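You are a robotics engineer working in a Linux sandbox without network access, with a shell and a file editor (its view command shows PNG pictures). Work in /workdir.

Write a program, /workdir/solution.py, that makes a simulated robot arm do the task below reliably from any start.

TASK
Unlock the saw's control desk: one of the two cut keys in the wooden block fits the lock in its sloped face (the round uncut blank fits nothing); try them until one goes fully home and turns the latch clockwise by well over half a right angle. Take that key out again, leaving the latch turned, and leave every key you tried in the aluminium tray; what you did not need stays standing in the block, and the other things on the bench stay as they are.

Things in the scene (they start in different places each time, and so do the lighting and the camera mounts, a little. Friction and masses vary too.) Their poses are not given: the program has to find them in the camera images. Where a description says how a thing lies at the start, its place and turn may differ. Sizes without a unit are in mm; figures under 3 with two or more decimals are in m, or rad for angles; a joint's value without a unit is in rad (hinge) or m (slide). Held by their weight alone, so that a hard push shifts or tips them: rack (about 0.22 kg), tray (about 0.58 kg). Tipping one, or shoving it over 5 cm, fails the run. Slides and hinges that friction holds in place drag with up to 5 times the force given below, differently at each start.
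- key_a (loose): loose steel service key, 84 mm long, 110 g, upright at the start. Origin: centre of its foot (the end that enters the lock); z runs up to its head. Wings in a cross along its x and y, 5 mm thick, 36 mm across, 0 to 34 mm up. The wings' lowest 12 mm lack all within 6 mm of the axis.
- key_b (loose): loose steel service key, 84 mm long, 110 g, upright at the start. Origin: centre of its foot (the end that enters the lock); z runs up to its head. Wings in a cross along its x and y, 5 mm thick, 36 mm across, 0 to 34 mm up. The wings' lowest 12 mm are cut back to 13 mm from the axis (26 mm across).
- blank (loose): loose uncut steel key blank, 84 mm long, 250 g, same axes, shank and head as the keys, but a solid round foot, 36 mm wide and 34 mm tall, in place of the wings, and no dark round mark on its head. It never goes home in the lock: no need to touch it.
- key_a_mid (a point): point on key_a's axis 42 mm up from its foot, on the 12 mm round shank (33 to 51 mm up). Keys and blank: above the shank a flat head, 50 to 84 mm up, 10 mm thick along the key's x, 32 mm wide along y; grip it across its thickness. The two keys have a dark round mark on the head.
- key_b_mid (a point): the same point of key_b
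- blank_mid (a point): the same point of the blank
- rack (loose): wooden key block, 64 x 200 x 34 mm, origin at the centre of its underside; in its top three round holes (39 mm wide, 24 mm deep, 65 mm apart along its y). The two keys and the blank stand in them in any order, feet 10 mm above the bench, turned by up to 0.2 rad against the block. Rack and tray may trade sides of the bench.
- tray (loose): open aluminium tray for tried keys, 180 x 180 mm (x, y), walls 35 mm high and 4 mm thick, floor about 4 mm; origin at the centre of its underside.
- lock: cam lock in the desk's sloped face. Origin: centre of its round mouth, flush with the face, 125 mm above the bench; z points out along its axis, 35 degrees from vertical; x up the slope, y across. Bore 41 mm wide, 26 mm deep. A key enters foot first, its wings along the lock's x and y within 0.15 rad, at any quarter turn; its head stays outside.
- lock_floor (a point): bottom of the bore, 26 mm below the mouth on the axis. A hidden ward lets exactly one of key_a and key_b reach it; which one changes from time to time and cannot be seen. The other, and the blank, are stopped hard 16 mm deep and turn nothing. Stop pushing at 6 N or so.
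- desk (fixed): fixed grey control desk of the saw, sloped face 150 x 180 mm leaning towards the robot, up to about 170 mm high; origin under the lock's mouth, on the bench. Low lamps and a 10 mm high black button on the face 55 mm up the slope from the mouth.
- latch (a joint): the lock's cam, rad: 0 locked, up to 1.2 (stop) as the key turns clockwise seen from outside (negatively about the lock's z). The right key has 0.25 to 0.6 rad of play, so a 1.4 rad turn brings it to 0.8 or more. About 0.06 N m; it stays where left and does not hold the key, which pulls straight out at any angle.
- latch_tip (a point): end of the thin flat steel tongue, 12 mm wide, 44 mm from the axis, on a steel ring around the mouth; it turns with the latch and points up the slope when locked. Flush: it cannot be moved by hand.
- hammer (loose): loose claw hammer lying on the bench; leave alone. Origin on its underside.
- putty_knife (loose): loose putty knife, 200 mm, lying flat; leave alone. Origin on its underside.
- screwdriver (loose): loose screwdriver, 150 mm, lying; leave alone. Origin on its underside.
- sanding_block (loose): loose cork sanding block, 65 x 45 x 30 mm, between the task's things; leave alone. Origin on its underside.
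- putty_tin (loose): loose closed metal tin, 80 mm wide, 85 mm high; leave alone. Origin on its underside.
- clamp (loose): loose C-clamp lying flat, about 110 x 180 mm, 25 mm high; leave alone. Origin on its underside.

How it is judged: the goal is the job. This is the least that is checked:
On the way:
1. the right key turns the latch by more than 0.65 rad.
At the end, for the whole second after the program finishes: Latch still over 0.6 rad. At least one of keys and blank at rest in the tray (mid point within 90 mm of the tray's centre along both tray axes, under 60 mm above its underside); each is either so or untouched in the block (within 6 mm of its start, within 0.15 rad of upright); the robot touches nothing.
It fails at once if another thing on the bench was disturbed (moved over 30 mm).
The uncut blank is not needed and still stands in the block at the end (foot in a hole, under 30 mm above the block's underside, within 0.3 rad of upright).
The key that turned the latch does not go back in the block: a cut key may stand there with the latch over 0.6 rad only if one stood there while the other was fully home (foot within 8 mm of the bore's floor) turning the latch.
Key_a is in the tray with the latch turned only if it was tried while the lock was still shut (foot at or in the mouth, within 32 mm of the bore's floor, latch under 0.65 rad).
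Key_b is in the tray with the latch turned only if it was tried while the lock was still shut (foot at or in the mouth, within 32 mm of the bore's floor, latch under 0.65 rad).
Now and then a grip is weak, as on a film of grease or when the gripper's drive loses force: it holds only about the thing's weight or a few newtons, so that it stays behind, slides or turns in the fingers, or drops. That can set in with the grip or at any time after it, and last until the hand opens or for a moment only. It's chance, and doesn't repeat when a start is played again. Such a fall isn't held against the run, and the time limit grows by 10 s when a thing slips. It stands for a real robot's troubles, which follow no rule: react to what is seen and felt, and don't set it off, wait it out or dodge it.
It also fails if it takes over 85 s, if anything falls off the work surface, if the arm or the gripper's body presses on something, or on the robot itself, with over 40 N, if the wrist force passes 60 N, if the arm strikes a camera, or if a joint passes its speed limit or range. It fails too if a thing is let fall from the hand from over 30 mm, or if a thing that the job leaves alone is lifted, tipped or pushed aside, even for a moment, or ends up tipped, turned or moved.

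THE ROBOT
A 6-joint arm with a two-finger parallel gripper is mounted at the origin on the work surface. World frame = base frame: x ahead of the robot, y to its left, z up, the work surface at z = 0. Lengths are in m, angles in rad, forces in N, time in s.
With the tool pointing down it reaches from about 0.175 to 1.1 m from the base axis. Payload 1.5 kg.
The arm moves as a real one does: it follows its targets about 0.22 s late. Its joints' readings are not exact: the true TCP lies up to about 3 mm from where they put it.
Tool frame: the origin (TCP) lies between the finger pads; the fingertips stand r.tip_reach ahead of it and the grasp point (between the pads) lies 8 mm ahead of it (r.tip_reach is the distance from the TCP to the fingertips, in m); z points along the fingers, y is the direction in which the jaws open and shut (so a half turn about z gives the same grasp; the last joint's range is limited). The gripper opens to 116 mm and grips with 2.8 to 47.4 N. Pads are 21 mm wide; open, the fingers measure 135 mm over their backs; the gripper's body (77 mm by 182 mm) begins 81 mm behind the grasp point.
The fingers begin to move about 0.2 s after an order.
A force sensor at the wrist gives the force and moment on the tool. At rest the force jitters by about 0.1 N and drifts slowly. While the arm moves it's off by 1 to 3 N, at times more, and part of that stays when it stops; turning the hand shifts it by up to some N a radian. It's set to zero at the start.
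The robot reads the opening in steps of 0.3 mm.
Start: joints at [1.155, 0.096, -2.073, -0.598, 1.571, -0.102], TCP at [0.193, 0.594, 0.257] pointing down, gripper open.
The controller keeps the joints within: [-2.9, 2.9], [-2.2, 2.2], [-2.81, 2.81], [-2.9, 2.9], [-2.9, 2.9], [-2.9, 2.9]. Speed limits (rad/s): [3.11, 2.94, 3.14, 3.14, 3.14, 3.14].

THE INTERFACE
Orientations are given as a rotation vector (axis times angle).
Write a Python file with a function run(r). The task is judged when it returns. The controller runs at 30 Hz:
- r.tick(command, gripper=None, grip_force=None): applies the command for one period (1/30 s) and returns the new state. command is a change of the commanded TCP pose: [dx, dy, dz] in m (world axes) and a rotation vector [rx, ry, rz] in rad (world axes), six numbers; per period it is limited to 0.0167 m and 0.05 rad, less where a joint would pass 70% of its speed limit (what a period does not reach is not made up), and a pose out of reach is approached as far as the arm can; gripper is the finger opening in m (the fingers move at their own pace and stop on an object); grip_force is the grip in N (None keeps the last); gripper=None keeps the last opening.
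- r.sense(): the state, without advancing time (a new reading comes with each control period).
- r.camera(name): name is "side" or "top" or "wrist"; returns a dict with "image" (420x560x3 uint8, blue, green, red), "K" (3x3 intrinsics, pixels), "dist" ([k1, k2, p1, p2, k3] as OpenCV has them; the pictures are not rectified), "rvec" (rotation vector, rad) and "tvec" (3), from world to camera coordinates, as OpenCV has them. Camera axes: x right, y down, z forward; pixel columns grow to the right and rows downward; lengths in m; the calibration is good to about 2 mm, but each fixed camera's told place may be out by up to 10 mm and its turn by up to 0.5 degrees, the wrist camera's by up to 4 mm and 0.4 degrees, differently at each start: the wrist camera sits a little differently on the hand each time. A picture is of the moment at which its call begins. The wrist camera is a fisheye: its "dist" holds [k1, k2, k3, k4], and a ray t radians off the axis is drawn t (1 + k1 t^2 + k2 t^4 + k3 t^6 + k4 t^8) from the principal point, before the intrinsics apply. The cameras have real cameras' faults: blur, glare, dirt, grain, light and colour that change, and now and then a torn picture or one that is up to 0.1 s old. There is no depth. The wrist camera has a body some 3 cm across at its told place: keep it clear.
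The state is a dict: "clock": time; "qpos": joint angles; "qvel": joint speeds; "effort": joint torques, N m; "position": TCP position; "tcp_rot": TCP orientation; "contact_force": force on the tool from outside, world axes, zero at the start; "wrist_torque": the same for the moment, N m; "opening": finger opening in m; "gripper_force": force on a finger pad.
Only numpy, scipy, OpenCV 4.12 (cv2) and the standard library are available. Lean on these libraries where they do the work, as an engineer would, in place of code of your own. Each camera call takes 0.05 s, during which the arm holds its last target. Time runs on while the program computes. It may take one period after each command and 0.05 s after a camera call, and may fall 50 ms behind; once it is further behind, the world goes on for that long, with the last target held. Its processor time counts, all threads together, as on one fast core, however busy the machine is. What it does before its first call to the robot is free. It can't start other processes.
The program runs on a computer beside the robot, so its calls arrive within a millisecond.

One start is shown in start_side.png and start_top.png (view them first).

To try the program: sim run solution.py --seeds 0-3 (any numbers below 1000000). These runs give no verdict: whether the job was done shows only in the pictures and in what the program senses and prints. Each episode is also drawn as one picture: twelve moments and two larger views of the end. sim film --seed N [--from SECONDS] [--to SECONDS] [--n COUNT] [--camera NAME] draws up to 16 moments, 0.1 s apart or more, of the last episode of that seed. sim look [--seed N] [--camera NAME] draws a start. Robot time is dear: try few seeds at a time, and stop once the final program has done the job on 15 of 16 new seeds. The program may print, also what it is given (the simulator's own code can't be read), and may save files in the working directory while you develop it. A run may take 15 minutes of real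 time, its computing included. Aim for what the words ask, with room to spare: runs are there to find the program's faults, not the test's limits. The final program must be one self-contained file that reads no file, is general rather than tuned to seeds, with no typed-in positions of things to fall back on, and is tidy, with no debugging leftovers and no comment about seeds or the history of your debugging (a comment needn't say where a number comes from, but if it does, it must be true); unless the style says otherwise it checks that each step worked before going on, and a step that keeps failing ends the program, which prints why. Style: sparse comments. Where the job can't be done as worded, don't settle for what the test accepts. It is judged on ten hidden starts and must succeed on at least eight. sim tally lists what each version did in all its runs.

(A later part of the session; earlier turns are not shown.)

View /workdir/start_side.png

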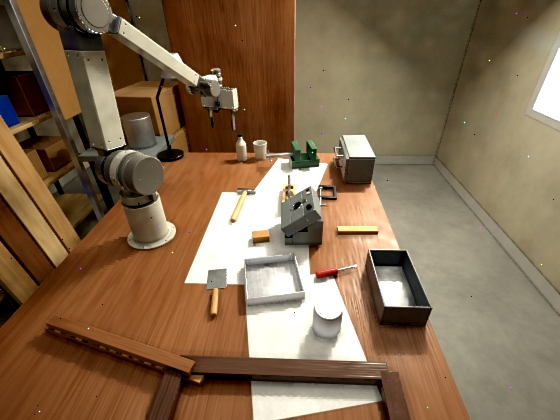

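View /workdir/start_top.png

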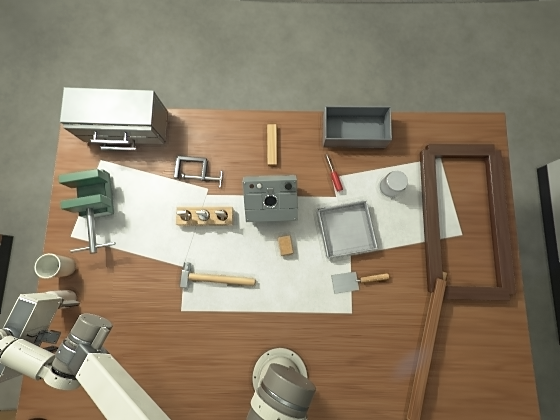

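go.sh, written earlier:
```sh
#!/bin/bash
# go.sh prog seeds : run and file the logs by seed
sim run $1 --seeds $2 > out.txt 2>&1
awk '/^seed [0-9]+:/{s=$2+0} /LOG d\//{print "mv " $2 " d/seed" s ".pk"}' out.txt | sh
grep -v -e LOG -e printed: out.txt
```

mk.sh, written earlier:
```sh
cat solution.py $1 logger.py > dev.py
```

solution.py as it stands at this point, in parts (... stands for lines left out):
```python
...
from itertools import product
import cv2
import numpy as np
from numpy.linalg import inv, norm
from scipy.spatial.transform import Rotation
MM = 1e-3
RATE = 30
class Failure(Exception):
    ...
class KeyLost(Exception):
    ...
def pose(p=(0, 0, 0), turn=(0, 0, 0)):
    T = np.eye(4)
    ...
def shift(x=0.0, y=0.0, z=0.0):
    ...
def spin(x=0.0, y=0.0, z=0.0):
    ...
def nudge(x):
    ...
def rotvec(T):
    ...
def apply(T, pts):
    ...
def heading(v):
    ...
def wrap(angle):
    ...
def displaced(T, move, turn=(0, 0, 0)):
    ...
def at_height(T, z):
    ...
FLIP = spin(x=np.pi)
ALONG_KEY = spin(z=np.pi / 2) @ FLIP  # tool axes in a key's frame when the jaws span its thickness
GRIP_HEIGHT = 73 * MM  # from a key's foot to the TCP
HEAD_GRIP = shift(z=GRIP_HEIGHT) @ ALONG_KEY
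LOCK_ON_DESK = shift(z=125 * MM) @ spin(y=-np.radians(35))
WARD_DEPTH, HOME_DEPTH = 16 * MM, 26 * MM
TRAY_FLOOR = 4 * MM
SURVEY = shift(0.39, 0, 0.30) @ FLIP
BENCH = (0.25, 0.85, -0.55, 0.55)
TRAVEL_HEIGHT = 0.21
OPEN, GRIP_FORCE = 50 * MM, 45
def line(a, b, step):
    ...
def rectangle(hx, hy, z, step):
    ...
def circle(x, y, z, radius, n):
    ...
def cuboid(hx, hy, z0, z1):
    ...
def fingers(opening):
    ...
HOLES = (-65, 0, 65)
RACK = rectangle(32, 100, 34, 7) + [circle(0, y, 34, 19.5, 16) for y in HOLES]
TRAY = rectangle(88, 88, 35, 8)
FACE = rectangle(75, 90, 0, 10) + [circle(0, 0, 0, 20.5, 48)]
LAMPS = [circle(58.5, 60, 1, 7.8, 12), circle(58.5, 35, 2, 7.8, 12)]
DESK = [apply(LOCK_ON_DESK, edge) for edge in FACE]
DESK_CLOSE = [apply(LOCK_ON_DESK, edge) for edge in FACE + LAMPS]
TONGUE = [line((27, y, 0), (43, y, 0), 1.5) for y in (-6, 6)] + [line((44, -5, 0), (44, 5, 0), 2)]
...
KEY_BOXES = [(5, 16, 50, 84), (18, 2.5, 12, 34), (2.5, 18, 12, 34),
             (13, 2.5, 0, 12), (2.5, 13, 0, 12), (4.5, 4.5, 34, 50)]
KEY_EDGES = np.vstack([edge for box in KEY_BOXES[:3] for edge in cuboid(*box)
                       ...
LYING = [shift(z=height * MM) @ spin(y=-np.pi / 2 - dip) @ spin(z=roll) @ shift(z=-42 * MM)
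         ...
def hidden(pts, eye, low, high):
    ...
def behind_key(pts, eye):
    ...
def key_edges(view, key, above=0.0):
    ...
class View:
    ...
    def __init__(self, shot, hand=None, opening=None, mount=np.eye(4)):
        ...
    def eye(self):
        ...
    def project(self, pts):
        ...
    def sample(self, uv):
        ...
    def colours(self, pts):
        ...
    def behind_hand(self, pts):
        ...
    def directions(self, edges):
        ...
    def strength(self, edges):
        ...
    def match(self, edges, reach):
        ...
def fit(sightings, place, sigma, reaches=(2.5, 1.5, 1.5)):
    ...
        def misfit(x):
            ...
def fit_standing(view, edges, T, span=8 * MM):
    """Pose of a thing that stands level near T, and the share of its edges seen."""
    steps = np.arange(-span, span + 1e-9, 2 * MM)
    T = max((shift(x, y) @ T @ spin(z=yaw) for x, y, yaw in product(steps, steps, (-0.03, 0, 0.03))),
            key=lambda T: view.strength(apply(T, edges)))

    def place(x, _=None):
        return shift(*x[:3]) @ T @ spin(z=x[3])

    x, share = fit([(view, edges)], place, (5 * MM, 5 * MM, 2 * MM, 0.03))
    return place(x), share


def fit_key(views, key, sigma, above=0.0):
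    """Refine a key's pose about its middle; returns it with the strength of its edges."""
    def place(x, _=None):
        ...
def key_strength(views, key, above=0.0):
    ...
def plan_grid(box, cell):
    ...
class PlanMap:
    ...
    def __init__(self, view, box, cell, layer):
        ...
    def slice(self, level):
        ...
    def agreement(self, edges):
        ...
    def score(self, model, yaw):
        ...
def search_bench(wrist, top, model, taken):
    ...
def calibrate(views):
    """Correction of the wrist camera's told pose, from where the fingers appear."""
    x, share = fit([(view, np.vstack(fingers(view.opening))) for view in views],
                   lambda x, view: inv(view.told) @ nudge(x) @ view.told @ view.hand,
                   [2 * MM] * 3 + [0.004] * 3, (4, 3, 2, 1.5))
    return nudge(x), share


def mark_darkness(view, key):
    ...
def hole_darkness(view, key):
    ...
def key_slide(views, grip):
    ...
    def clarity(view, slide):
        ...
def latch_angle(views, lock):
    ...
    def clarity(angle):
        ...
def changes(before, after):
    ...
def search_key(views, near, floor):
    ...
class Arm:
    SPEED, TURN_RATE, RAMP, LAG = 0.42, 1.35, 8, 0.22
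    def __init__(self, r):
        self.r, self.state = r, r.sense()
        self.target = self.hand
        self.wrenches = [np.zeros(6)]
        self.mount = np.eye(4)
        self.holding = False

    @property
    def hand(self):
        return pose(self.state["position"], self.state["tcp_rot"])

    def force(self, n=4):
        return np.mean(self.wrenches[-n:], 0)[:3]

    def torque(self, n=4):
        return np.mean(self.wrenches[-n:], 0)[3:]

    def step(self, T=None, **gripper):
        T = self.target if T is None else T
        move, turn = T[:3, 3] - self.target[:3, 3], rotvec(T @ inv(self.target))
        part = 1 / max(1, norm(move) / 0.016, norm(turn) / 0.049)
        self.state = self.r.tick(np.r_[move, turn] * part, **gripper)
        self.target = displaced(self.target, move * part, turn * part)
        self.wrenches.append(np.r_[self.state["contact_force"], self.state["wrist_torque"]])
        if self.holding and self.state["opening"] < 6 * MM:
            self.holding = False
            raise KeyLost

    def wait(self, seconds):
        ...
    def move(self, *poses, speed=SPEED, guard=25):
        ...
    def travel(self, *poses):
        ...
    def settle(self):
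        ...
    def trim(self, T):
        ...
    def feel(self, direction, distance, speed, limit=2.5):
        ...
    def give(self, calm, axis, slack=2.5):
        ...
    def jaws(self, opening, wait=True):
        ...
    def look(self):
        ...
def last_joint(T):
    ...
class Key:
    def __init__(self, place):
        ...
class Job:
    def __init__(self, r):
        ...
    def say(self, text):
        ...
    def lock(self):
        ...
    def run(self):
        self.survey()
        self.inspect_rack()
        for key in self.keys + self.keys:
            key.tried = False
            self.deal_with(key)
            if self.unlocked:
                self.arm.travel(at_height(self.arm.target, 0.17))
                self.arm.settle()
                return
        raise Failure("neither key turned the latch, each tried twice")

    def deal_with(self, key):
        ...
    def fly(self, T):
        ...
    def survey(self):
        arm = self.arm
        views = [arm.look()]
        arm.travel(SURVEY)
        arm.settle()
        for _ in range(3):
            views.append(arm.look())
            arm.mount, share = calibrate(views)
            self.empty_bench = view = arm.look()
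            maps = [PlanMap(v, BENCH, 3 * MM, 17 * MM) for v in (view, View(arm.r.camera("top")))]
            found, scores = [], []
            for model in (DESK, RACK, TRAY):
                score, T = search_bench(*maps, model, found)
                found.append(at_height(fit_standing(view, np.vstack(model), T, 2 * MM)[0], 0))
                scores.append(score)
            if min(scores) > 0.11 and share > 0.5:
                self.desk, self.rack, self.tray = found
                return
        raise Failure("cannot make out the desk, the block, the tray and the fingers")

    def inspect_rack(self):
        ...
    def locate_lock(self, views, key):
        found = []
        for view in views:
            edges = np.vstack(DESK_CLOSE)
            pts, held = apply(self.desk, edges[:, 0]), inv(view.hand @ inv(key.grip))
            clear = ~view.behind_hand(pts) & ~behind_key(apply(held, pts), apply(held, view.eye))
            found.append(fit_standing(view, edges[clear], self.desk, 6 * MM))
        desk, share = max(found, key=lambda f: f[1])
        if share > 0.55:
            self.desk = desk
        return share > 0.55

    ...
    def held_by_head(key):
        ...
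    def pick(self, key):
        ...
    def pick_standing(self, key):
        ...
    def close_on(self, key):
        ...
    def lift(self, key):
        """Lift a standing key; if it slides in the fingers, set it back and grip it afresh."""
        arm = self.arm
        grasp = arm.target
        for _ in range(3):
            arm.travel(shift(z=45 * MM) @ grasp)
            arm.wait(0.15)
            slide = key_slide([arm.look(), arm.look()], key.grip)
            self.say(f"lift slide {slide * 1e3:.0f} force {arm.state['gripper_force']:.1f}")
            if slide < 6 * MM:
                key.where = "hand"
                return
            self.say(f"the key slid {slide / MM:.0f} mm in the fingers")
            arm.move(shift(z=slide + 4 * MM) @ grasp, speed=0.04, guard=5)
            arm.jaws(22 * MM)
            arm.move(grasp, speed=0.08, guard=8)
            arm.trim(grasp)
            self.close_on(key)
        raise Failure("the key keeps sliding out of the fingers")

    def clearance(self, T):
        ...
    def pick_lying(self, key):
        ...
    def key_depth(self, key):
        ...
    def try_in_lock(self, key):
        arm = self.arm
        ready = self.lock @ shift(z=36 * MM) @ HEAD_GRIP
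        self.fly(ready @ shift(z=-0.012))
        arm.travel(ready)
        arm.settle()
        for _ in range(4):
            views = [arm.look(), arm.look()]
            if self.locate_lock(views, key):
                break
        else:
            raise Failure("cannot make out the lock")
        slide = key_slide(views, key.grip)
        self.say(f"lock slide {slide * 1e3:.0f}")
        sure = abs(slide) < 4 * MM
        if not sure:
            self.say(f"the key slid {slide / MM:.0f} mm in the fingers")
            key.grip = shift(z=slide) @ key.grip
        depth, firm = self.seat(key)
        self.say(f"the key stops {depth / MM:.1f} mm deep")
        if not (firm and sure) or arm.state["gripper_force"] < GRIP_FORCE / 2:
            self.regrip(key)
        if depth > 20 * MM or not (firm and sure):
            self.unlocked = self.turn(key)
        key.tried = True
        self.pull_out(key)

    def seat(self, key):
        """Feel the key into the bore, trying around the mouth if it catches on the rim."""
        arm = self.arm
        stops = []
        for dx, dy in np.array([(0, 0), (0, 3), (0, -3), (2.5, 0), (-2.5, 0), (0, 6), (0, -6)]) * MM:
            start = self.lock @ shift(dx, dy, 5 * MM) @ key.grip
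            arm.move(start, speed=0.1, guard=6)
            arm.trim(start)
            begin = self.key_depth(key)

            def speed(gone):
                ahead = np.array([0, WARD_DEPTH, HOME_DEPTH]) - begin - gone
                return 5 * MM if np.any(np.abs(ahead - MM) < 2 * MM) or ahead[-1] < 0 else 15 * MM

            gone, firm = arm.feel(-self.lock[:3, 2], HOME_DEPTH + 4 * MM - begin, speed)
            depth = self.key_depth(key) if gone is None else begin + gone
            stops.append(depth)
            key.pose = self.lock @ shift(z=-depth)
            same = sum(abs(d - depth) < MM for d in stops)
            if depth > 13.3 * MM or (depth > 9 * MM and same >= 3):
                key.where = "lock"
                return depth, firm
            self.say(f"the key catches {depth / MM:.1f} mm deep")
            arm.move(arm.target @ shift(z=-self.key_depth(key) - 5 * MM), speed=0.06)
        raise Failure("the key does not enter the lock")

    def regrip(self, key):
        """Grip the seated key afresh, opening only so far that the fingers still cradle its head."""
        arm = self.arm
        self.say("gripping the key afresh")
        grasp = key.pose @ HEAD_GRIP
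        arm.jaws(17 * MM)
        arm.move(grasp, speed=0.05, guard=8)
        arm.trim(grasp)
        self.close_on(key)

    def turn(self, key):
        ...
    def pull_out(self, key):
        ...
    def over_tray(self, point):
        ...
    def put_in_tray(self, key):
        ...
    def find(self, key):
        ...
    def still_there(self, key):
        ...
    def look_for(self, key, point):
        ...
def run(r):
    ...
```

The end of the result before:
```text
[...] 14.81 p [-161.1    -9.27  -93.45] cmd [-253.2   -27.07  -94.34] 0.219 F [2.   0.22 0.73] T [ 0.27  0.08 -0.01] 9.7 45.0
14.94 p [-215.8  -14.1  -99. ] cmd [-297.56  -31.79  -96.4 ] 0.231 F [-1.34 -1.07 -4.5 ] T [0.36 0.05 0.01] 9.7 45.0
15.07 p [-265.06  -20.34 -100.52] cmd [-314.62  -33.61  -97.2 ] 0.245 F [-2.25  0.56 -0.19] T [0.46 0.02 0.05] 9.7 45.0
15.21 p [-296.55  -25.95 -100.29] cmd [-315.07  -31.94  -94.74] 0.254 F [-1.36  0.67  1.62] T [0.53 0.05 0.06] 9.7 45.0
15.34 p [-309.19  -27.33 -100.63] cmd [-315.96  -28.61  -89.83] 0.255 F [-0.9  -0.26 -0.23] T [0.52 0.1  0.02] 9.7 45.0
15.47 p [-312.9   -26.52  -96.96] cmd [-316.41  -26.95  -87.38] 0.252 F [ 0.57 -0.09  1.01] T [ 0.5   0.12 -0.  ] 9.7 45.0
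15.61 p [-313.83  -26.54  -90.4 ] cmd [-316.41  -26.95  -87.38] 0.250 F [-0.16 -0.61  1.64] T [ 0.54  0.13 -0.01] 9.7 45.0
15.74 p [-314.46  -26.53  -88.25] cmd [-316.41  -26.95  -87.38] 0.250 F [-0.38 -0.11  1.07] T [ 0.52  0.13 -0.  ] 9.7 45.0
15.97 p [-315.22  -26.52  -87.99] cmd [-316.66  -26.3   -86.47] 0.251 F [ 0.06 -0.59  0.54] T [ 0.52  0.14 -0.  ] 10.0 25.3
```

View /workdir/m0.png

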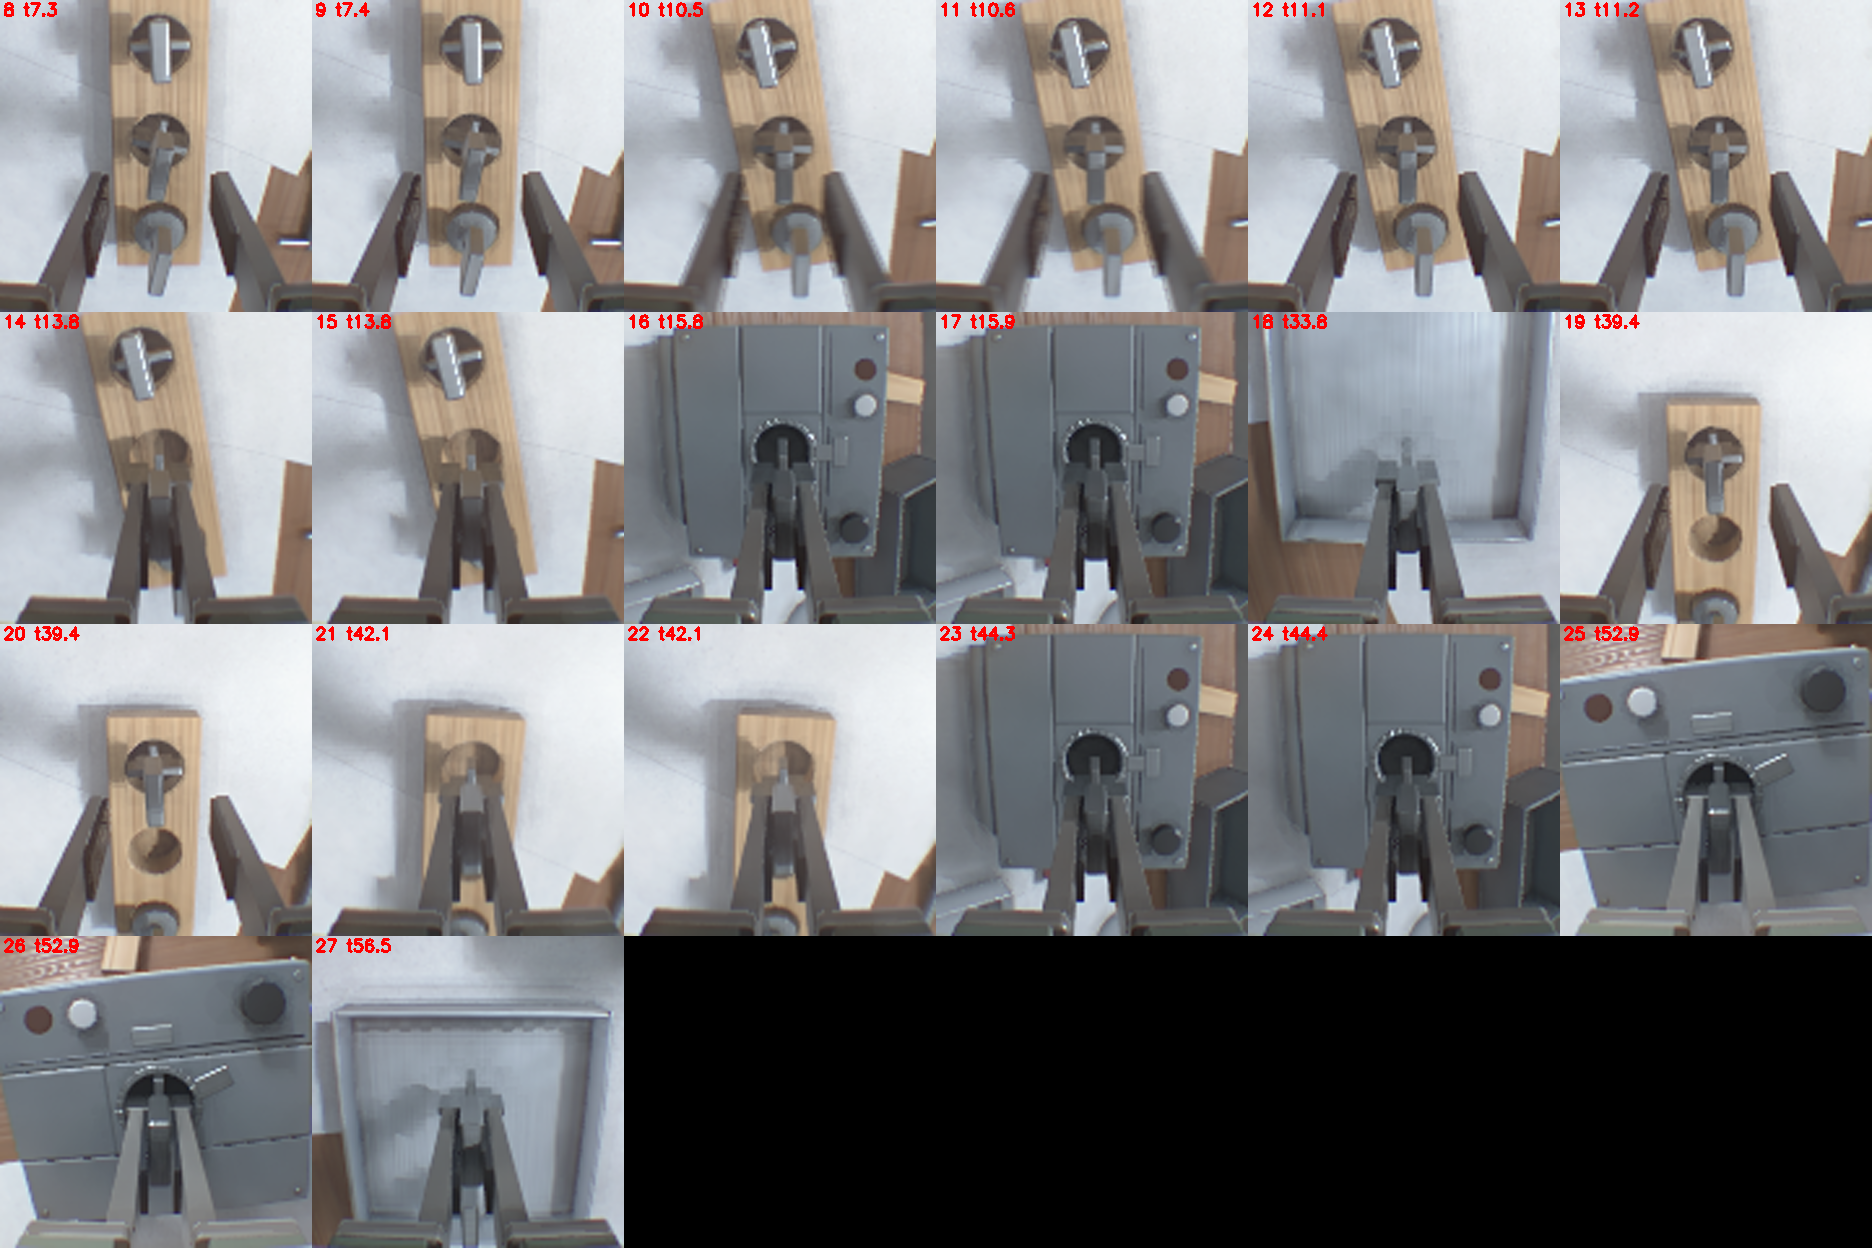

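```bash
cd /workdir; cat > t8.py <<'E'
from solution import *
import solution as S,pickle,types
np.set_printoptions(precision=1,suppress=True,linewidth=220)
def load(seed):
  log,shots,notes=pickle.load(open(f'd/seed{seed}.pk','rb'))
  V=[View(c,pose(s['position'],s['tcp_rot']),s['opening']) for n,s,c in shots if n=='wrist']
  T=[s['clock'] for n,s,c in shots if n=='wrist']
  top=View([c for n,s,c in shots if n=='top'][0])
  m,_=calibrate([V[2],V[3],V[5]])
  for v in V:v.mount=m
  maps=[PlanMap(v,BENCH,.003,.017) for v in (V[2],top)];found=[]
  for model in (DESK,RACK,TRAY):
    sc,P=search_bench(*maps,model,found);found.append(at_height(fit_standing(V[2],np.vstack(model),P,.002)[0],0))
  return log,V,T,found
def fs(view,edges,T,sz):
  T=fit_standing(view,edges,T)[0];T=at_height(T,0)
  place=lambda x,_=None: shift(*x[:3])@T@spin(z=x[3])
  x,q=fit([(view,edges)],place,(.005,.005,sz,.03));return place(x),q
if __name__=='__main__':
 for seed in range(2,14):
  log,V,T,(desk,rack,tray)=load(seed)
  rz=fs(V[5],np.vstack(RACK),rack,.002)[0][2,3]
  for i in range(1,len(V)):
    v=V[i];rel=inv(desk@LOCK_ON_DESK)@v.hand
    if abs(rel[2,3]-.109)<.008 and norm(rel[:2,3])<.01 and T[i]-T[i-1]>1:
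      gz=[s['position'][2] for s,c,g in log if s['clock']<T[i] and s['opening']>.03][-1]
      e=np.vstack(DESK_CLOSE);pts=apply(desk,e[:,0]);held=inv(v.hand@inv(HEAD_GRIP));e=e[~v.behind_hand(pts)&~behind_key(apply(held,pts),apply(held,v.eye))]
      out=[]
      for sz in (.002,.0001):
        D,q=fs(v,e,desk,sz);L=D@LOCK_ON_DESK
        dep=max(-(inv(L)@pose(s['position'],s['tcp_rot']))[2,3]+.073 for s,c,g in log if T[i]<s['clock']<T[i]+5.8)
        out+=[D[2,3]*1e3,dep*1e3,(dep+.083-gz)*1e3 if 0 else (dep+gz-.083)*1e3,q]
      print(seed,'%.1f'%T[i],'rackz %.1f gz %.1f'%(rz*1e3,gz*1e3),np.array(out))
      sl=np.arange(-16,31)*MM
      def cl(view,s):
        key=view.hand@inv(HEAD_GRIP)@shift(z=-s);ed=key_edges(view,key);ed=ed[np.abs(ed[:,1,0]-ed[:,0,0])>.9*MM];p=ed[:,0]
        return [view.strength(apply(key,ed[m])) for m in (p[:,2]<1,(p[:,2]>.08)&(p[:,1]<0),(p[:,2]>.08)&(p[:,1]>0),(p[:,2]<.06)&(p[:,2]>.04),(p[:,2]<.04)&(p[:,2]>.03),p[:,2]<.01)]
      c=np.array([np.add(cl(v,s),cl(V[i+1],s))/2 for s in sl]);print('      ',sl[c.argmax(0)]*1e3,c.max(0)*100)
E
python3 t8.py
```

```text
2 11.7 rackz -0.5 gz 81.8 [-1.6 26.1 24.8  1.  -0.  28.2 26.9  0.9]
       [  7. -16.   9.   0.   6.   5.] [31.6  0.  45.4 17.8 39.1 38.3]
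3 11.7 rackz 0.5 gz 82.4 [-1.2 26.1 25.5  1.  -0.  27.5 26.9  1. ]
       [ -3. -16.  27.  -7.  16.  -3.] [25.4  0.  18.9 18.9 29.2 38.6]
4 11.9 rackz -1.0 gz 81.5 [-0.9 28.2 26.6  0.8 -0.  29.3 27.7  0.7]
       [ -5. -16.   1.   7.  -2.  -6.] [27.9  0.  28.8 29.5 25.5 38.2]
5 11.8 rackz -0.8 gz 81.6 [-1.6 26.5 25.   0.9 -0.  28.4 27.   0.8]
       [-11. -16.  23.  12. -10. -16.] [25.1  0.  23.7 24.7 48.6 33.1]
6 11.8 rackz -0.4 gz 82.6 [-0.8 26.8 26.4  0.9 -0.  27.8 27.4  0.9]
       [ -1. -16.  -1.  -2.   4.   1.] [33.   0.  53.1 26.7 25.4 40.8]
7 15.8 rackz -0.7 gz 82.0 [-1.  11.1 10.   1.  -0.  12.3 11.3  0.9]
       [  2. -16.  30.   1.   4.   3.] [29.9  0.  22.2 29.7 19.9 44.3]
7 44.3 rackz -0.7 gz 81.7 [-1.3 26.3 25.   1.  -0.  27.8 26.5  0.9]
       [ -2. -16.  30.  -4.  30.   0.] [32.8  0.  23.6 23.6 31.  50.5]
8 11.4 rackz 0.4 gz 82.2 [-0.7 26.8 25.9  0.8 -0.  27.6 26.8  0.8]
       [  0. -16.  -2.  23.   1.   0.] [34.2  0.  39.3 44.  71.5 27.5]
9 11.7 rackz -0.4 gz 82.3 [-1.1 16.4 15.7  1.  -0.  17.7 17.   0.9]
       [ -1. -16.   0. -16.  30.  -2.] [26.4  0.  44.3 10.2 30.1 39.2]
9 30.3 rackz -0.4 gz 82.1 [-1.1 26.3 25.4  1.  -0.  27.5 26.6  0.9]
       [ -1. -16.   0.  -3.   4.  -2.] [26.1  0.  40.6 21.2 25.6 32. ]
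10 11.2 rackz -0.5 gz 81.8 [-1.6 26.7 25.5  0.9 -0.  28.7 27.5  0.8]
       [  9. -16.  -1.  30.   9.   9.] [43.2  0.  38.8 18.  63.6 42.8]
11 11.4 rackz -0.4 gz 82.1 [-0.9 17.  16.2  0.8 -0.  18.2 17.3  0.8]
       [  6. -16.   4.  29.   8.   6.] [43.3  0.  40.3 33.8 55.5 48.4]
11 29.6 rackz -0.4 gz 82.0 [-1.  26.9 25.8  0.8 -0.  28.1 27.1  0.8]
       [  6. -16.   2.  28.   7.   6.] [44.9  0.  40.8 39.4 66.7 38.6]
12 11.4 rackz 1.0 gz 83.2 [-1.2 25.5 25.6  1.  -0.  26.9 27.1  0.9]
       [ -4. -16.  25.  -9.  28.  -3.] [36.2  0.  21.2 21.2 32.4 57.6]
13 11.3 rackz 0.1 gz 83.0 [-1.1 25.6 25.6  1.  -0.  26.9 27.   1. ]
       [  0. -16.   0.  -7.   4.  -1.] [33.4  0.  41.  16.4 36.  50.9]
```

```bash
cd /workdir; cat > replay.py <<'E'
import pickle,numpy as np
class Fake:
    def __init__(s,seed):
        s.log,s.shots,_=pickle.load(open(f'd/seed{seed}.pk','rb'));s.i=0;s.j=0;s.st=s.shots[0][1]
    def sense(s):
        return s.shots[s.j][1] if s.j<len(s.shots) and s.shots[s.j][1]['clock']<s.log[min(s.i,len(s.log)-1)][0]['clock'] else s.st
    def tick(s,c,gripper=None,grip_force=None): s.st=s.log[s.i][0];s.i+=1;return s.st
    def camera(s,n): s.j+=1;return s.shots[s.j-1][2]
E
cat > t9.py <<'E'
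from solution import *
import solution as S,pickle
from replay import Fake
np.set_printoptions(precision=1,suppress=True,linewidth=220)
ims=[];data=[]
ks=S.key_slide
def hook(views,grip):
    data.append((seed,views,grip,job.arm.state['clock'],job.desk,job.rack));return ks(views,grip)
S.key_slide=hook
Job.say=lambda s,t:print('  ',t) if 'stops' in t else 0
for seed in range(6,14):
    job=Job(Fake(seed));n=len(data);job.run()
    for sd,views,grip,t,desk,rack in data[n:]:
        v=views[0];key=v.hand@inv(grip)
        if key[2,2]>.9: continue
        print(seed,t,'grip',grip[:3,3]*1e3,'deskz %.1f rackz %.1f'%(desk[2,3]*1e3,rack[2,3]*1e3),job.arm.mount[:3,3]*1e3)
        im=cv2.resize((255*(v.image[200:270,255:310]/v.image[200:270,255:310].max())**.7).astype(np.uint8),None,fx=5,fy=5,interpolation=cv2.INTER_CUBIC)
        for p in v.project(np.vstack([apply(key,key_edges(v,key)[:,0]),apply(v.hand,np.vstack(fingers(v.opening))[:,0]),apply(desk,DESK[4][:,0])])): cv2.circle(im,(int((p[0]-255+.5)*5),int((p[1]-200+.5)*5)),0,(0,0,255),-1)
        cv2.putText(im,str(seed),(3,15),0,.55,(0,0,255),2);ims.append(im)
pickle.dump(data,open('slides.pk','wb'))
while len(ims)%6: ims.append(ims[0]*0)
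cv2.imwrite('m1.png',np.vstack([np.hstack(ims[i:i+6]) for i in range(0,len(ims),6)]))
E
python3 t9.py
```

View /workdir/m1.png

```text
   the key stops 25.1 mm deep
6 11.8 grip [ 0.   0.3 72.4] deskz -0.4 rackz 0.2 [-0.   0.4 -1. ]
   the key stops 10.4 mm deep
   the key stops 25.2 mm deep
7 15.8583 grip [ 0.   0.  72.5] deskz -1.0 rackz -0.6 [-0.1  0.   0.5]
7 44.375 grip [ 0.   0.5 72.3] deskz -1.6 rackz -0.6 [-0.1  0.   0.5]
   the key stops 26.7 mm deep
8 11.4417 grip [ 0.   0.3 72.5] deskz -0.7 rackz -0.3 [0.  0.1 0.3]
   the key stops 14.7 mm deep
   the key stops 24.3 mm deep
9 11.7583 grip [ 0.   0.1 72.4] deskz -0.5 rackz -0.2 [0.  0.1 0.3]
9 30.3583 grip [ 0.   0.1 72.3] deskz -0.7 rackz -0.2 [0.  0.1 0.3]
   the key stops 27.6 mm deep
10 11.2417 grip [ 0.   0.1 72.4] deskz -1.3 rackz -0.6 [-0.1  0.   0.8]
   the key stops 15.1 mm deep
   the key stops 24.1 mm deep
11 11.5 grip [ 0.   0.3 72.4] deskz -0.7 rackz -0.4 [0.  0.1 0.8]
11 29.6 grip [ 0.   0.2 72.3] deskz -1.3 rackz -0.4 [0.  0.1 0.8]
   the key stops 24.7 mm deep
12 11.4833 grip [ 0.   0.2 72.4] deskz -1.1 rackz 0.7 [ 0.2  0.3 -1.1]
   the key stops 24.4 mm deep
13 11.3167 grip [ 0.   0.1 72.4] deskz 0.1 rackz 0.5 [0.1 0.1 0.4]
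```

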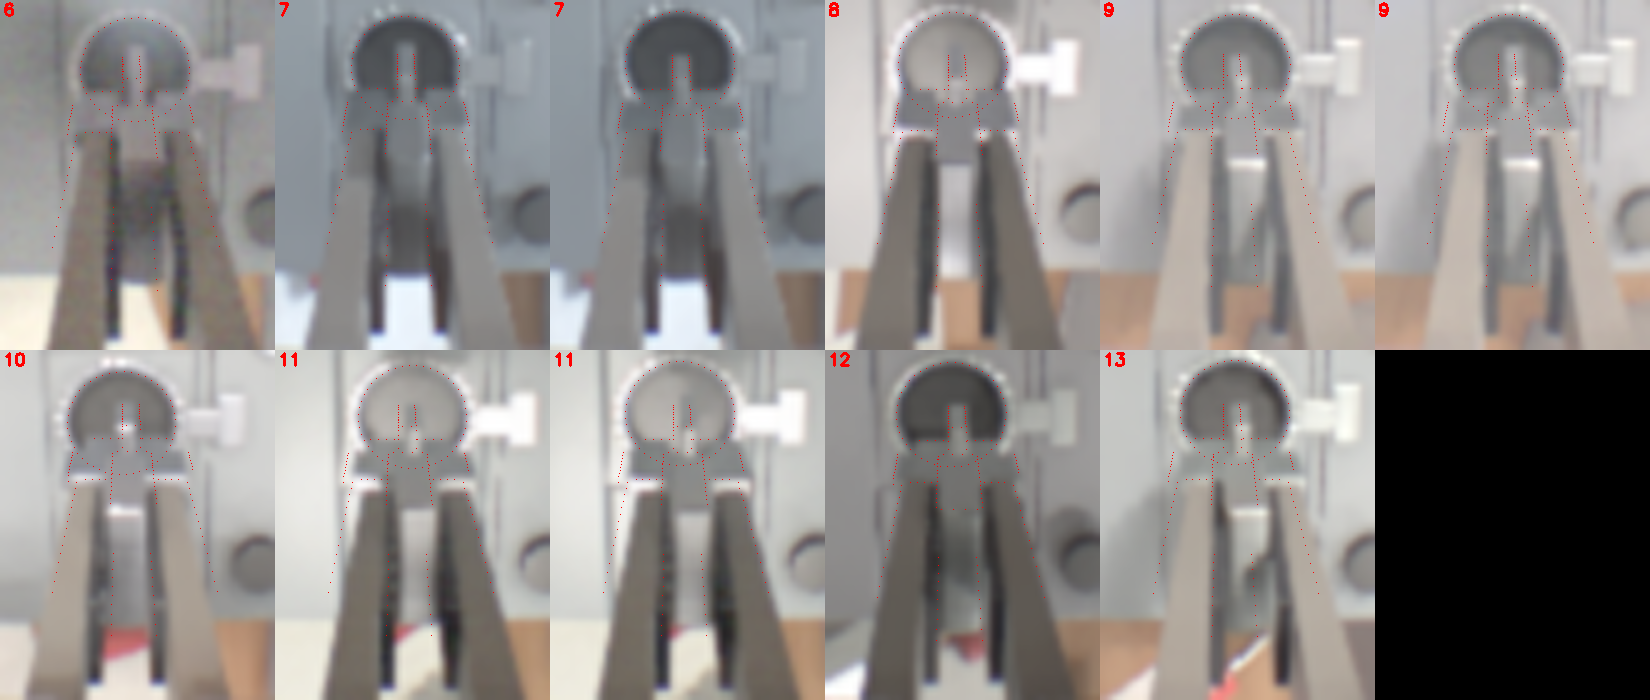

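```bash
cd /workdir; cat > ed.py <<'E'
s=open('solution.py').read()
def rep(a,b):
    global s
    assert s.count(a)==1,(a,s.count(a)); s=s.replace(a,b)
def between(a,b,new):
    global s
    i=s.index(a);j=s.index(b,i);s=s[:i]+new+s[j:]
def save(): open('solution.py','w').write(s)
E
cat > e1.py <<'E'
exec(open('ed.py').read())
rep("lambda x, view: inv(view.told) @ nudge(x) @ view.told @ view.hand,","lambda x, view: inv(view.mount @ view.told) @ nudge(x) @ view.told @ view.hand,")
rep("(5 * MM, 5 * MM, 2 * MM, 0.03)","(5 * MM, 5 * MM, 0.5 * MM, 0.03)")
rep("fit_standing(view, edges[clear], self.desk, 6 * MM)","fit_standing(view, edges[clear], at_height(self.desk, 0), 6 * MM)")
rep('''        self.holding = False

    @property''','''        self.holding = False
        self.faltered = False  # the pads lost force since the fingers last shut

    @property''')
rep('''        if self.holding and self.state["opening"] < 6 * MM:''','''        self.faltered |= self.holding and self.weak
        if self.holding and self.state["opening"] < 6 * MM:''')
rep('''    def force(self, n=4):''','''    @property
    def weak(self):
        return self.state["gripper_force"] < GRIP_FORCE / 2

    def force(self, n=4):''')
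rep('''        self.holding = False
        self.step(gripper''','''        self.holding = self.faltered = False
        self.step(gripper''')
rep('''            arm.travel(shift(z=45 * MM) @ grasp)
            arm.wait(0.15)
''','''            arm.move(shift(z=18 * MM) @ grasp, speed=0.06)
            arm.wait(0.15)
''')
rep('''            if slide < 6 * MM:
                key.where = "hand"
''','''            if slide < 6 * MM and not arm.faltered:
                arm.move(shift(z=36 * MM) @ grasp, speed=0.09)
                key.where = "hand"
''')
rep('''            self.say(f"the key slid {slide / MM:.0f} mm in the fingers")
            arm.move(shift(z=slide + 4 * MM) @ grasp, speed=0.04, guard=5)
''','''            self.say("the grip is not holding; gripping the key afresh")
            arm.move(shift(z=max(slide, 0) + 4 * MM) @ grasp, speed=0.04, guard=4)
''')
between('''        slide = key_slide(views, key.grip)
        self.say(f"lock slide''','''    def regrip''','''        slide = key_slide(views, key.grip)
        self.say(f"lock slide {slide * 1e3:.0f}")
        if abs(slide) > 3.5 * MM:
            self.say(f"the key slid {slide / MM:.0f} mm in the fingers")
            key.grip = shift(z=slide) @ key.grip
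        depth, firm = self.seat(key)
        self.say(f"the key stops {depth / MM:.1f} mm deep")
        key.pose = self.lock @ shift(z=-(HOME_DEPTH if depth > 20 * MM else WARD_DEPTH))
        key.where = "lock"
        warded = firm and abs(depth - WARD_DEPTH) < 3 * MM and abs(slide) < 3.5 * MM and not arm.faltered
        if arm.weak or not firm or abs(slide) > 8 * MM:
            self.regrip(key)
        if not warded:
            self.unlocked = self.turn(key)
        key.tried = True
        self.pull_out(key)

    def seat(self, key):
        """Feel the key into the bore, trying around the mouth if it catches on the rim.

        Returns how deep it went and whether it met a firm stop.
        """
        arm = self.arm
        out, depth, walls = self.lock[:3, 2], -2 * MM, 0
        for dx, dy in np.array([(0, 0), (0, 3), (0, -3), (3, 0), (-3, 0), (0, 6), (0, -6), (0, 9), (0, -9)]) * MM:
            start = self.lock @ shift(dx, dy, 3 * MM - depth) @ key.grip
            calm = arm.force()
            arm.move(start, speed=0.1 if dx == dy == 0 else 0.02, guard=5)
            arm.settle()
            push = arm.force() - calm
            walls += norm(push - out * (push @ out)) > 3.5
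            begin = self.key_depth(key)

            def speed(gone):
                ahead = np.array([0, WARD_DEPTH, HOME_DEPTH, depth]) - begin - gone
                return 5 * MM if np.any(np.abs(ahead - MM) < 2 * MM) or ahead[2] < 0 else 15 * MM

            gone, firm = arm.feel(-out, HOME_DEPTH + 4 * MM - begin, speed)
            depth = self.key_depth(key) if gone is None else begin + gone
            if depth > 14 * MM or (walls and depth > 4 * MM):
                return depth, firm
            self.say(f"the key catches {depth / MM:.1f} mm deep")
            depth = self.key_depth(key)
            arm.move(shift(*out * 3 * MM) @ arm.target)
        raise Failure("the key does not enter the lock")

''')
rep("-2 * MM, 0\n","-MM, 0\n")
rep('''            arm.settle()
            push = arm''','''            if dx == dy == 0:
                arm.trim(start)
            else:
                arm.settle()
            push = arm''')
save()
E
python3 e1.py; sh mk.sh; ./go.sh dev.py 14-21 | grep -v -e drawn -e "pick rack"; sed -i 's/range(6,14)/range(14,22)/' t9.py; python3 t9.py
```

View /workdir/m1.png

```text
seed 14: ran (61.36 s, 0.59 s of it while the program computed)
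  peaks (forces smoothed over 0.04 s; joint_speed as a share of its limit): {'wrist_N': 15.96, 'joint_speed': 0.65}
      5.9 s  the blank is in hole 0; marks [0.02 0.3  0.31], holes [-4.9  -4.07 -4.21]
     10.0 s  lift slide 2 force 45.0
     10.0 s  the grip is not holding; gripping the key afresh
     13.4 s  lift slide -2 force 44.9
     15.9 s  lock slide -6
     15.9 s  the key slid -6 mm in the fingers
     19.7 s  the key catches 10.9 mm deep
     21.1 s  the key catches 7.3 mm deep
     23.9 s  the key catches 10.9 mm deep
     25.6 s  the key stops 7.6 mm deep
     29.3 s  turned 1.95 rad, stop felt: False, latch seen at 0.02 rad (0.23)
     33.0 s  tray slide 1
     34.8 s  set down 0.03305441981338145 True
     41.2 s  lift slide -2 force 34.2
     43.6 s  lock slide -2
     49.3 s  the key stops 26.9 mm deep
     52.4 s  turned 1.74 rad, stop felt: True, latch seen at 1.16 rad (0.23)
     56.0 s  tray slide 2
     58.3 s  set down 0.03603278012162178 True
     60.1 s  done: the latch is turned and the tried keys are in the tray
seed 15: ran (30.39 s, 0.54 s of it while the program computed)
  peaks (forces smoothed over 0.04 s; joint_speed as a share of its limit): {'wrist_N': 6.74, 'joint_speed': 0.6}
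      6.0 s  the blank is in hole 0; marks [-0.    0.37  0.36], holes [-5.28 -4.03 -4.1 ]
     10.0 s  lift slide -1 force 45.0
     12.3 s  lock slide -1
     18.0 s  the key stops 26.8 mm deep
     21.3 s  turned 1.77 rad, stop felt: True, latch seen at 1.20 rad (0.25)
     24.9 s  tray slide -1
     27.3 s  set down 0.03854446873323111 True
     29.1 s  done: the latch is turned and the tried keys are in the tray
seed 16: ran (50.18 s, 0.57 s of it while the program computed)
  peaks (forces smoothed over 0.04 s; joint_speed as a share of its limit): {'wrist_N': 8.79, 'joint_speed': 0.53}
      6.2 s  the blank is in hole 2; marks [ 0.35  0.32 -0.01], holes [-4.44 -4.04 -4.75]
     10.0 s  lift slide 0 force 45.0
     12.5 s  lock slide 0
     17.0 s  the key stops 16.5 mm deep
     20.0 s  tray slide 1
     22.5 s  set down 0.038155910212993735 True
     29.2 s  lift slide -1 force 45.0
     31.9 s  lock slide 0
     37.6 s  the key stops 26.5 mm deep
     40.8 s  turned 1.77 rad, stop felt: True, latch seen at 1.26 rad (0.44)
     44.7 s  tray slide -2
     47.0 s  set down 0.03841744067170347 True
     48.9 s  done: the latch is turned and the tried keys are in the tray
seed 17: ran (35.78 s, 0.56 s of it while the program computed)
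  peaks (forces smoothed over 0.04 s; joint_speed as a share of its limit): {'wrist_N': 7.7, 'joint_speed': 0.57}
      6.1 s  the blank is in hole 2; marks [0.26 0.25 0.01], holes [-4.05 -3.65 -4.95]
      9.9 s  lift slide 30 force 45.0
      9.9 s  the grip is not holding; gripping the key afresh
     13.6 s  lift slide 5 force 45.0
     16.0 s  lock slide 5
     16.0 s  the key slid 5 mm in the fingers
     21.7 s  the key stops 30.1 mm deep
     21.7 s  gripping the key afresh
     26.7 s  turned 1.73 rad, stop felt: True, latch seen at 1.24 rad (0.42)
     30.2 s  tray slide 2
     32.6 s  set down 0.03849368670751972 True
     34.5 s  done: the latch is turned and the tried keys are in the tray
seed 18: ran (50.22 s, 0.62 s of it while the program computed)
  peaks (forces smoothed over 0.04 s; joint_speed as a share of its limit): {'wrist_N': 10.03, 'joint_speed': 0.55}
      6.2 s  the blank is in hole 1; marks [0.1  0.01 0.15], holes [-4.51 -4.79 -4.45]
     10.0 s  lift slide 0 force 45.0
     12.4 s  lock slide -2
     17.0 s  the key stops 17.1 mm deep
     20.1 s  tray slide -2
     22.4 s  set down 0.03805053168489367 True
     29.3 s  lift slide -2 force 45.0
     32.0 s  lock slide -2
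     37.8 s  the key stops 27.2 mm deep
     41.0 s  turned 1.77 rad, stop felt: True, latch seen at 1.22 rad (0.74)
     44.7 s  tray slide -1
     47.1 s  set down 0.03848107445966134 True
     48.9 s  done: the latch is turned and the tried keys are in the tray
seed 19: ran (30.5 s, 0.55 s of it while the program computed)
  peaks (forces smoothed over 0.04 s; joint_speed as a share of its limit): {'wrist_N': 7.8, 'joint_speed': 0.65}
      6.1 s  the blank is in hole 1; marks [ 0.18 -0.03  0.25], holes [-4.44 -4.64 -4.1 ]
      9.8 s  lift slide -2 force 45.0
     12.6 s  lock slide 0
     18.3 s  the key stops 26.6 mm deep
     21.4 s  turned 1.74 rad, stop felt: True, latch seen at 1.24 rad (0.47)
     25.0 s  tray slide 0
     27.4 s  set down 0.03845634980003221 True
     29.2 s  done: the latch is turned and the tried keys are in the tray
seed 20: ran (53.42 s, 0.62 s of it while the program computed)
  peaks (forces smoothed over 0.04 s; joint_speed as a share of its limit): {'wrist_N': 11.46, 'joint_speed': 0.58}
      6.2 s  the blank is in hole 2; marks [ 0.27  0.37 -0.  ], holes [-4.23 -3.62 -4.79]
     10.0 s  lift slide 16 force 4.6
     10.0 s  the grip is not holding; gripping the key afresh
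     13.2 s  lift slide -2 force 45.0
     15.6 s  lock slide -2
     20.2 s  the key stops 17.4 mm deep
     23.4 s  tray slide -2
     25.8 s  set down 0.03872549397537303 True
     32.5 s  lift slide -1 force 45.0
     35.1 s  lock slide -2
     41.0 s  the key stops 27.4 mm deep
     44.2 s  turned 1.78 rad, stop felt: True, latch seen at 1.20 rad (0.61)
     47.8 s  tray slide 1
     50.3 s  set down 0.039098093841135745 True
     52.1 s  done: the latch is turned and the tried keys are in the tray
seed 21: ran (48.23 s, 0.57 s of it while the program computed)
  peaks (forces smoothed over 0.04 s; joint_speed as a share of its limit): {'wrist_N': 8.02, 'joint_speed': 0.7}
      6.6 s  the blank is in hole 0; marks [0.01 0.2  0.24], holes [-4.63 -3.58 -3.92]
     10.3 s  lift slide 0 force 45.0
     12.8 s  lock slide -2
     16.9 s  the key stops 16.3 mm deep
     19.9 s  tray slide -2
     22.0 s  set down 0.03675062218507377 True
     28.2 s  lift slide 0 force 45.0
     30.6 s  lock slide -1
     36.0 s  the key stops 26.3 mm deep
     39.2 s  turned 1.74 rad, stop felt: True, latch seen at 1.26 rad (0.46)
     43.0 s  tray slide 0
     45.1 s  set down 0.03703742273506448 True
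     46.9 s  done: the latch is turned and the tried keys are in the tray
8 run
   the key stops 7.6 mm deep
   the key stops 26.9 mm deep
14 15.9083 grip [ 0.  -1.3 70.3] deskz -0.1 rackz 0.0 [1.5 1.9 0.6]
14 43.575 grip [ 0.  -0.  72.1] deskz -0.1 rackz 0.0 [1.5 1.9 0.6]
   the key stops 26.8 mm deep
15 12.3417 grip [ 0.   0.2 72.5] deskz -0.1 rackz -0.0 [-2.5  0.2 -0.7]
   the key stops 16.5 mm deep
   the key stops 26.5 mm deep
16 12.4917 grip [ 0.   0.2 72.5] deskz -0.1 rackz 0.0 [ 0.1  2.4 -0.2]
16 31.8917 grip [ 0.   0.2 72.4] deskz -0.1 rackz 0.0 [ 0.1  2.4 -0.2]
   the key stops 30.1 mm deep
17 15.9583 grip [ 0.  -0.4 71.2] deskz -0.1 rackz 0.0 [ 0.1 -1.4 -1.7]
   the key stops 17.1 mm deep
   the key stops 27.2 mm deep
18 12.4 grip [ 0.   0.5 72.5] deskz -0.1 rackz 0.0 [1.2 2.5 0.1]
18 32.0 grip [ 0.   0.4 72.4] deskz -0.1 rackz 0.0 [1.2 2.5 0.1]
   the key stops 26.6 mm deep
19 12.55 grip [ 0.   0.8 72.2] deskz -0.1 rackz 0.0 [-1.2  0.9  0.8]
   the key stops 17.4 mm deep
   the key stops 27.4 mm deep
20 15.6 grip [ 0.  -0.2 71.1] deskz -0.0 rackz -0.0 [1.  0.3 0.1]
20 35.1 grip [ 0.   0.3 72.6] deskz -0.0 rackz -0.0 [1.  0.3 0.1]
   the key stops 16.3 mm deep
   the key stops 26.3 mm deep
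21 12.8167 grip [ 0.  -0.6 72.5] deskz -0.1 rackz 0.0 [ 0.8 -0.8 -0.2]
21 30.65 grip [ 0.  -0.6 72.5] deskz -0.1 rackz 0.0 [ 0.8 -0.8 -0.2]
```

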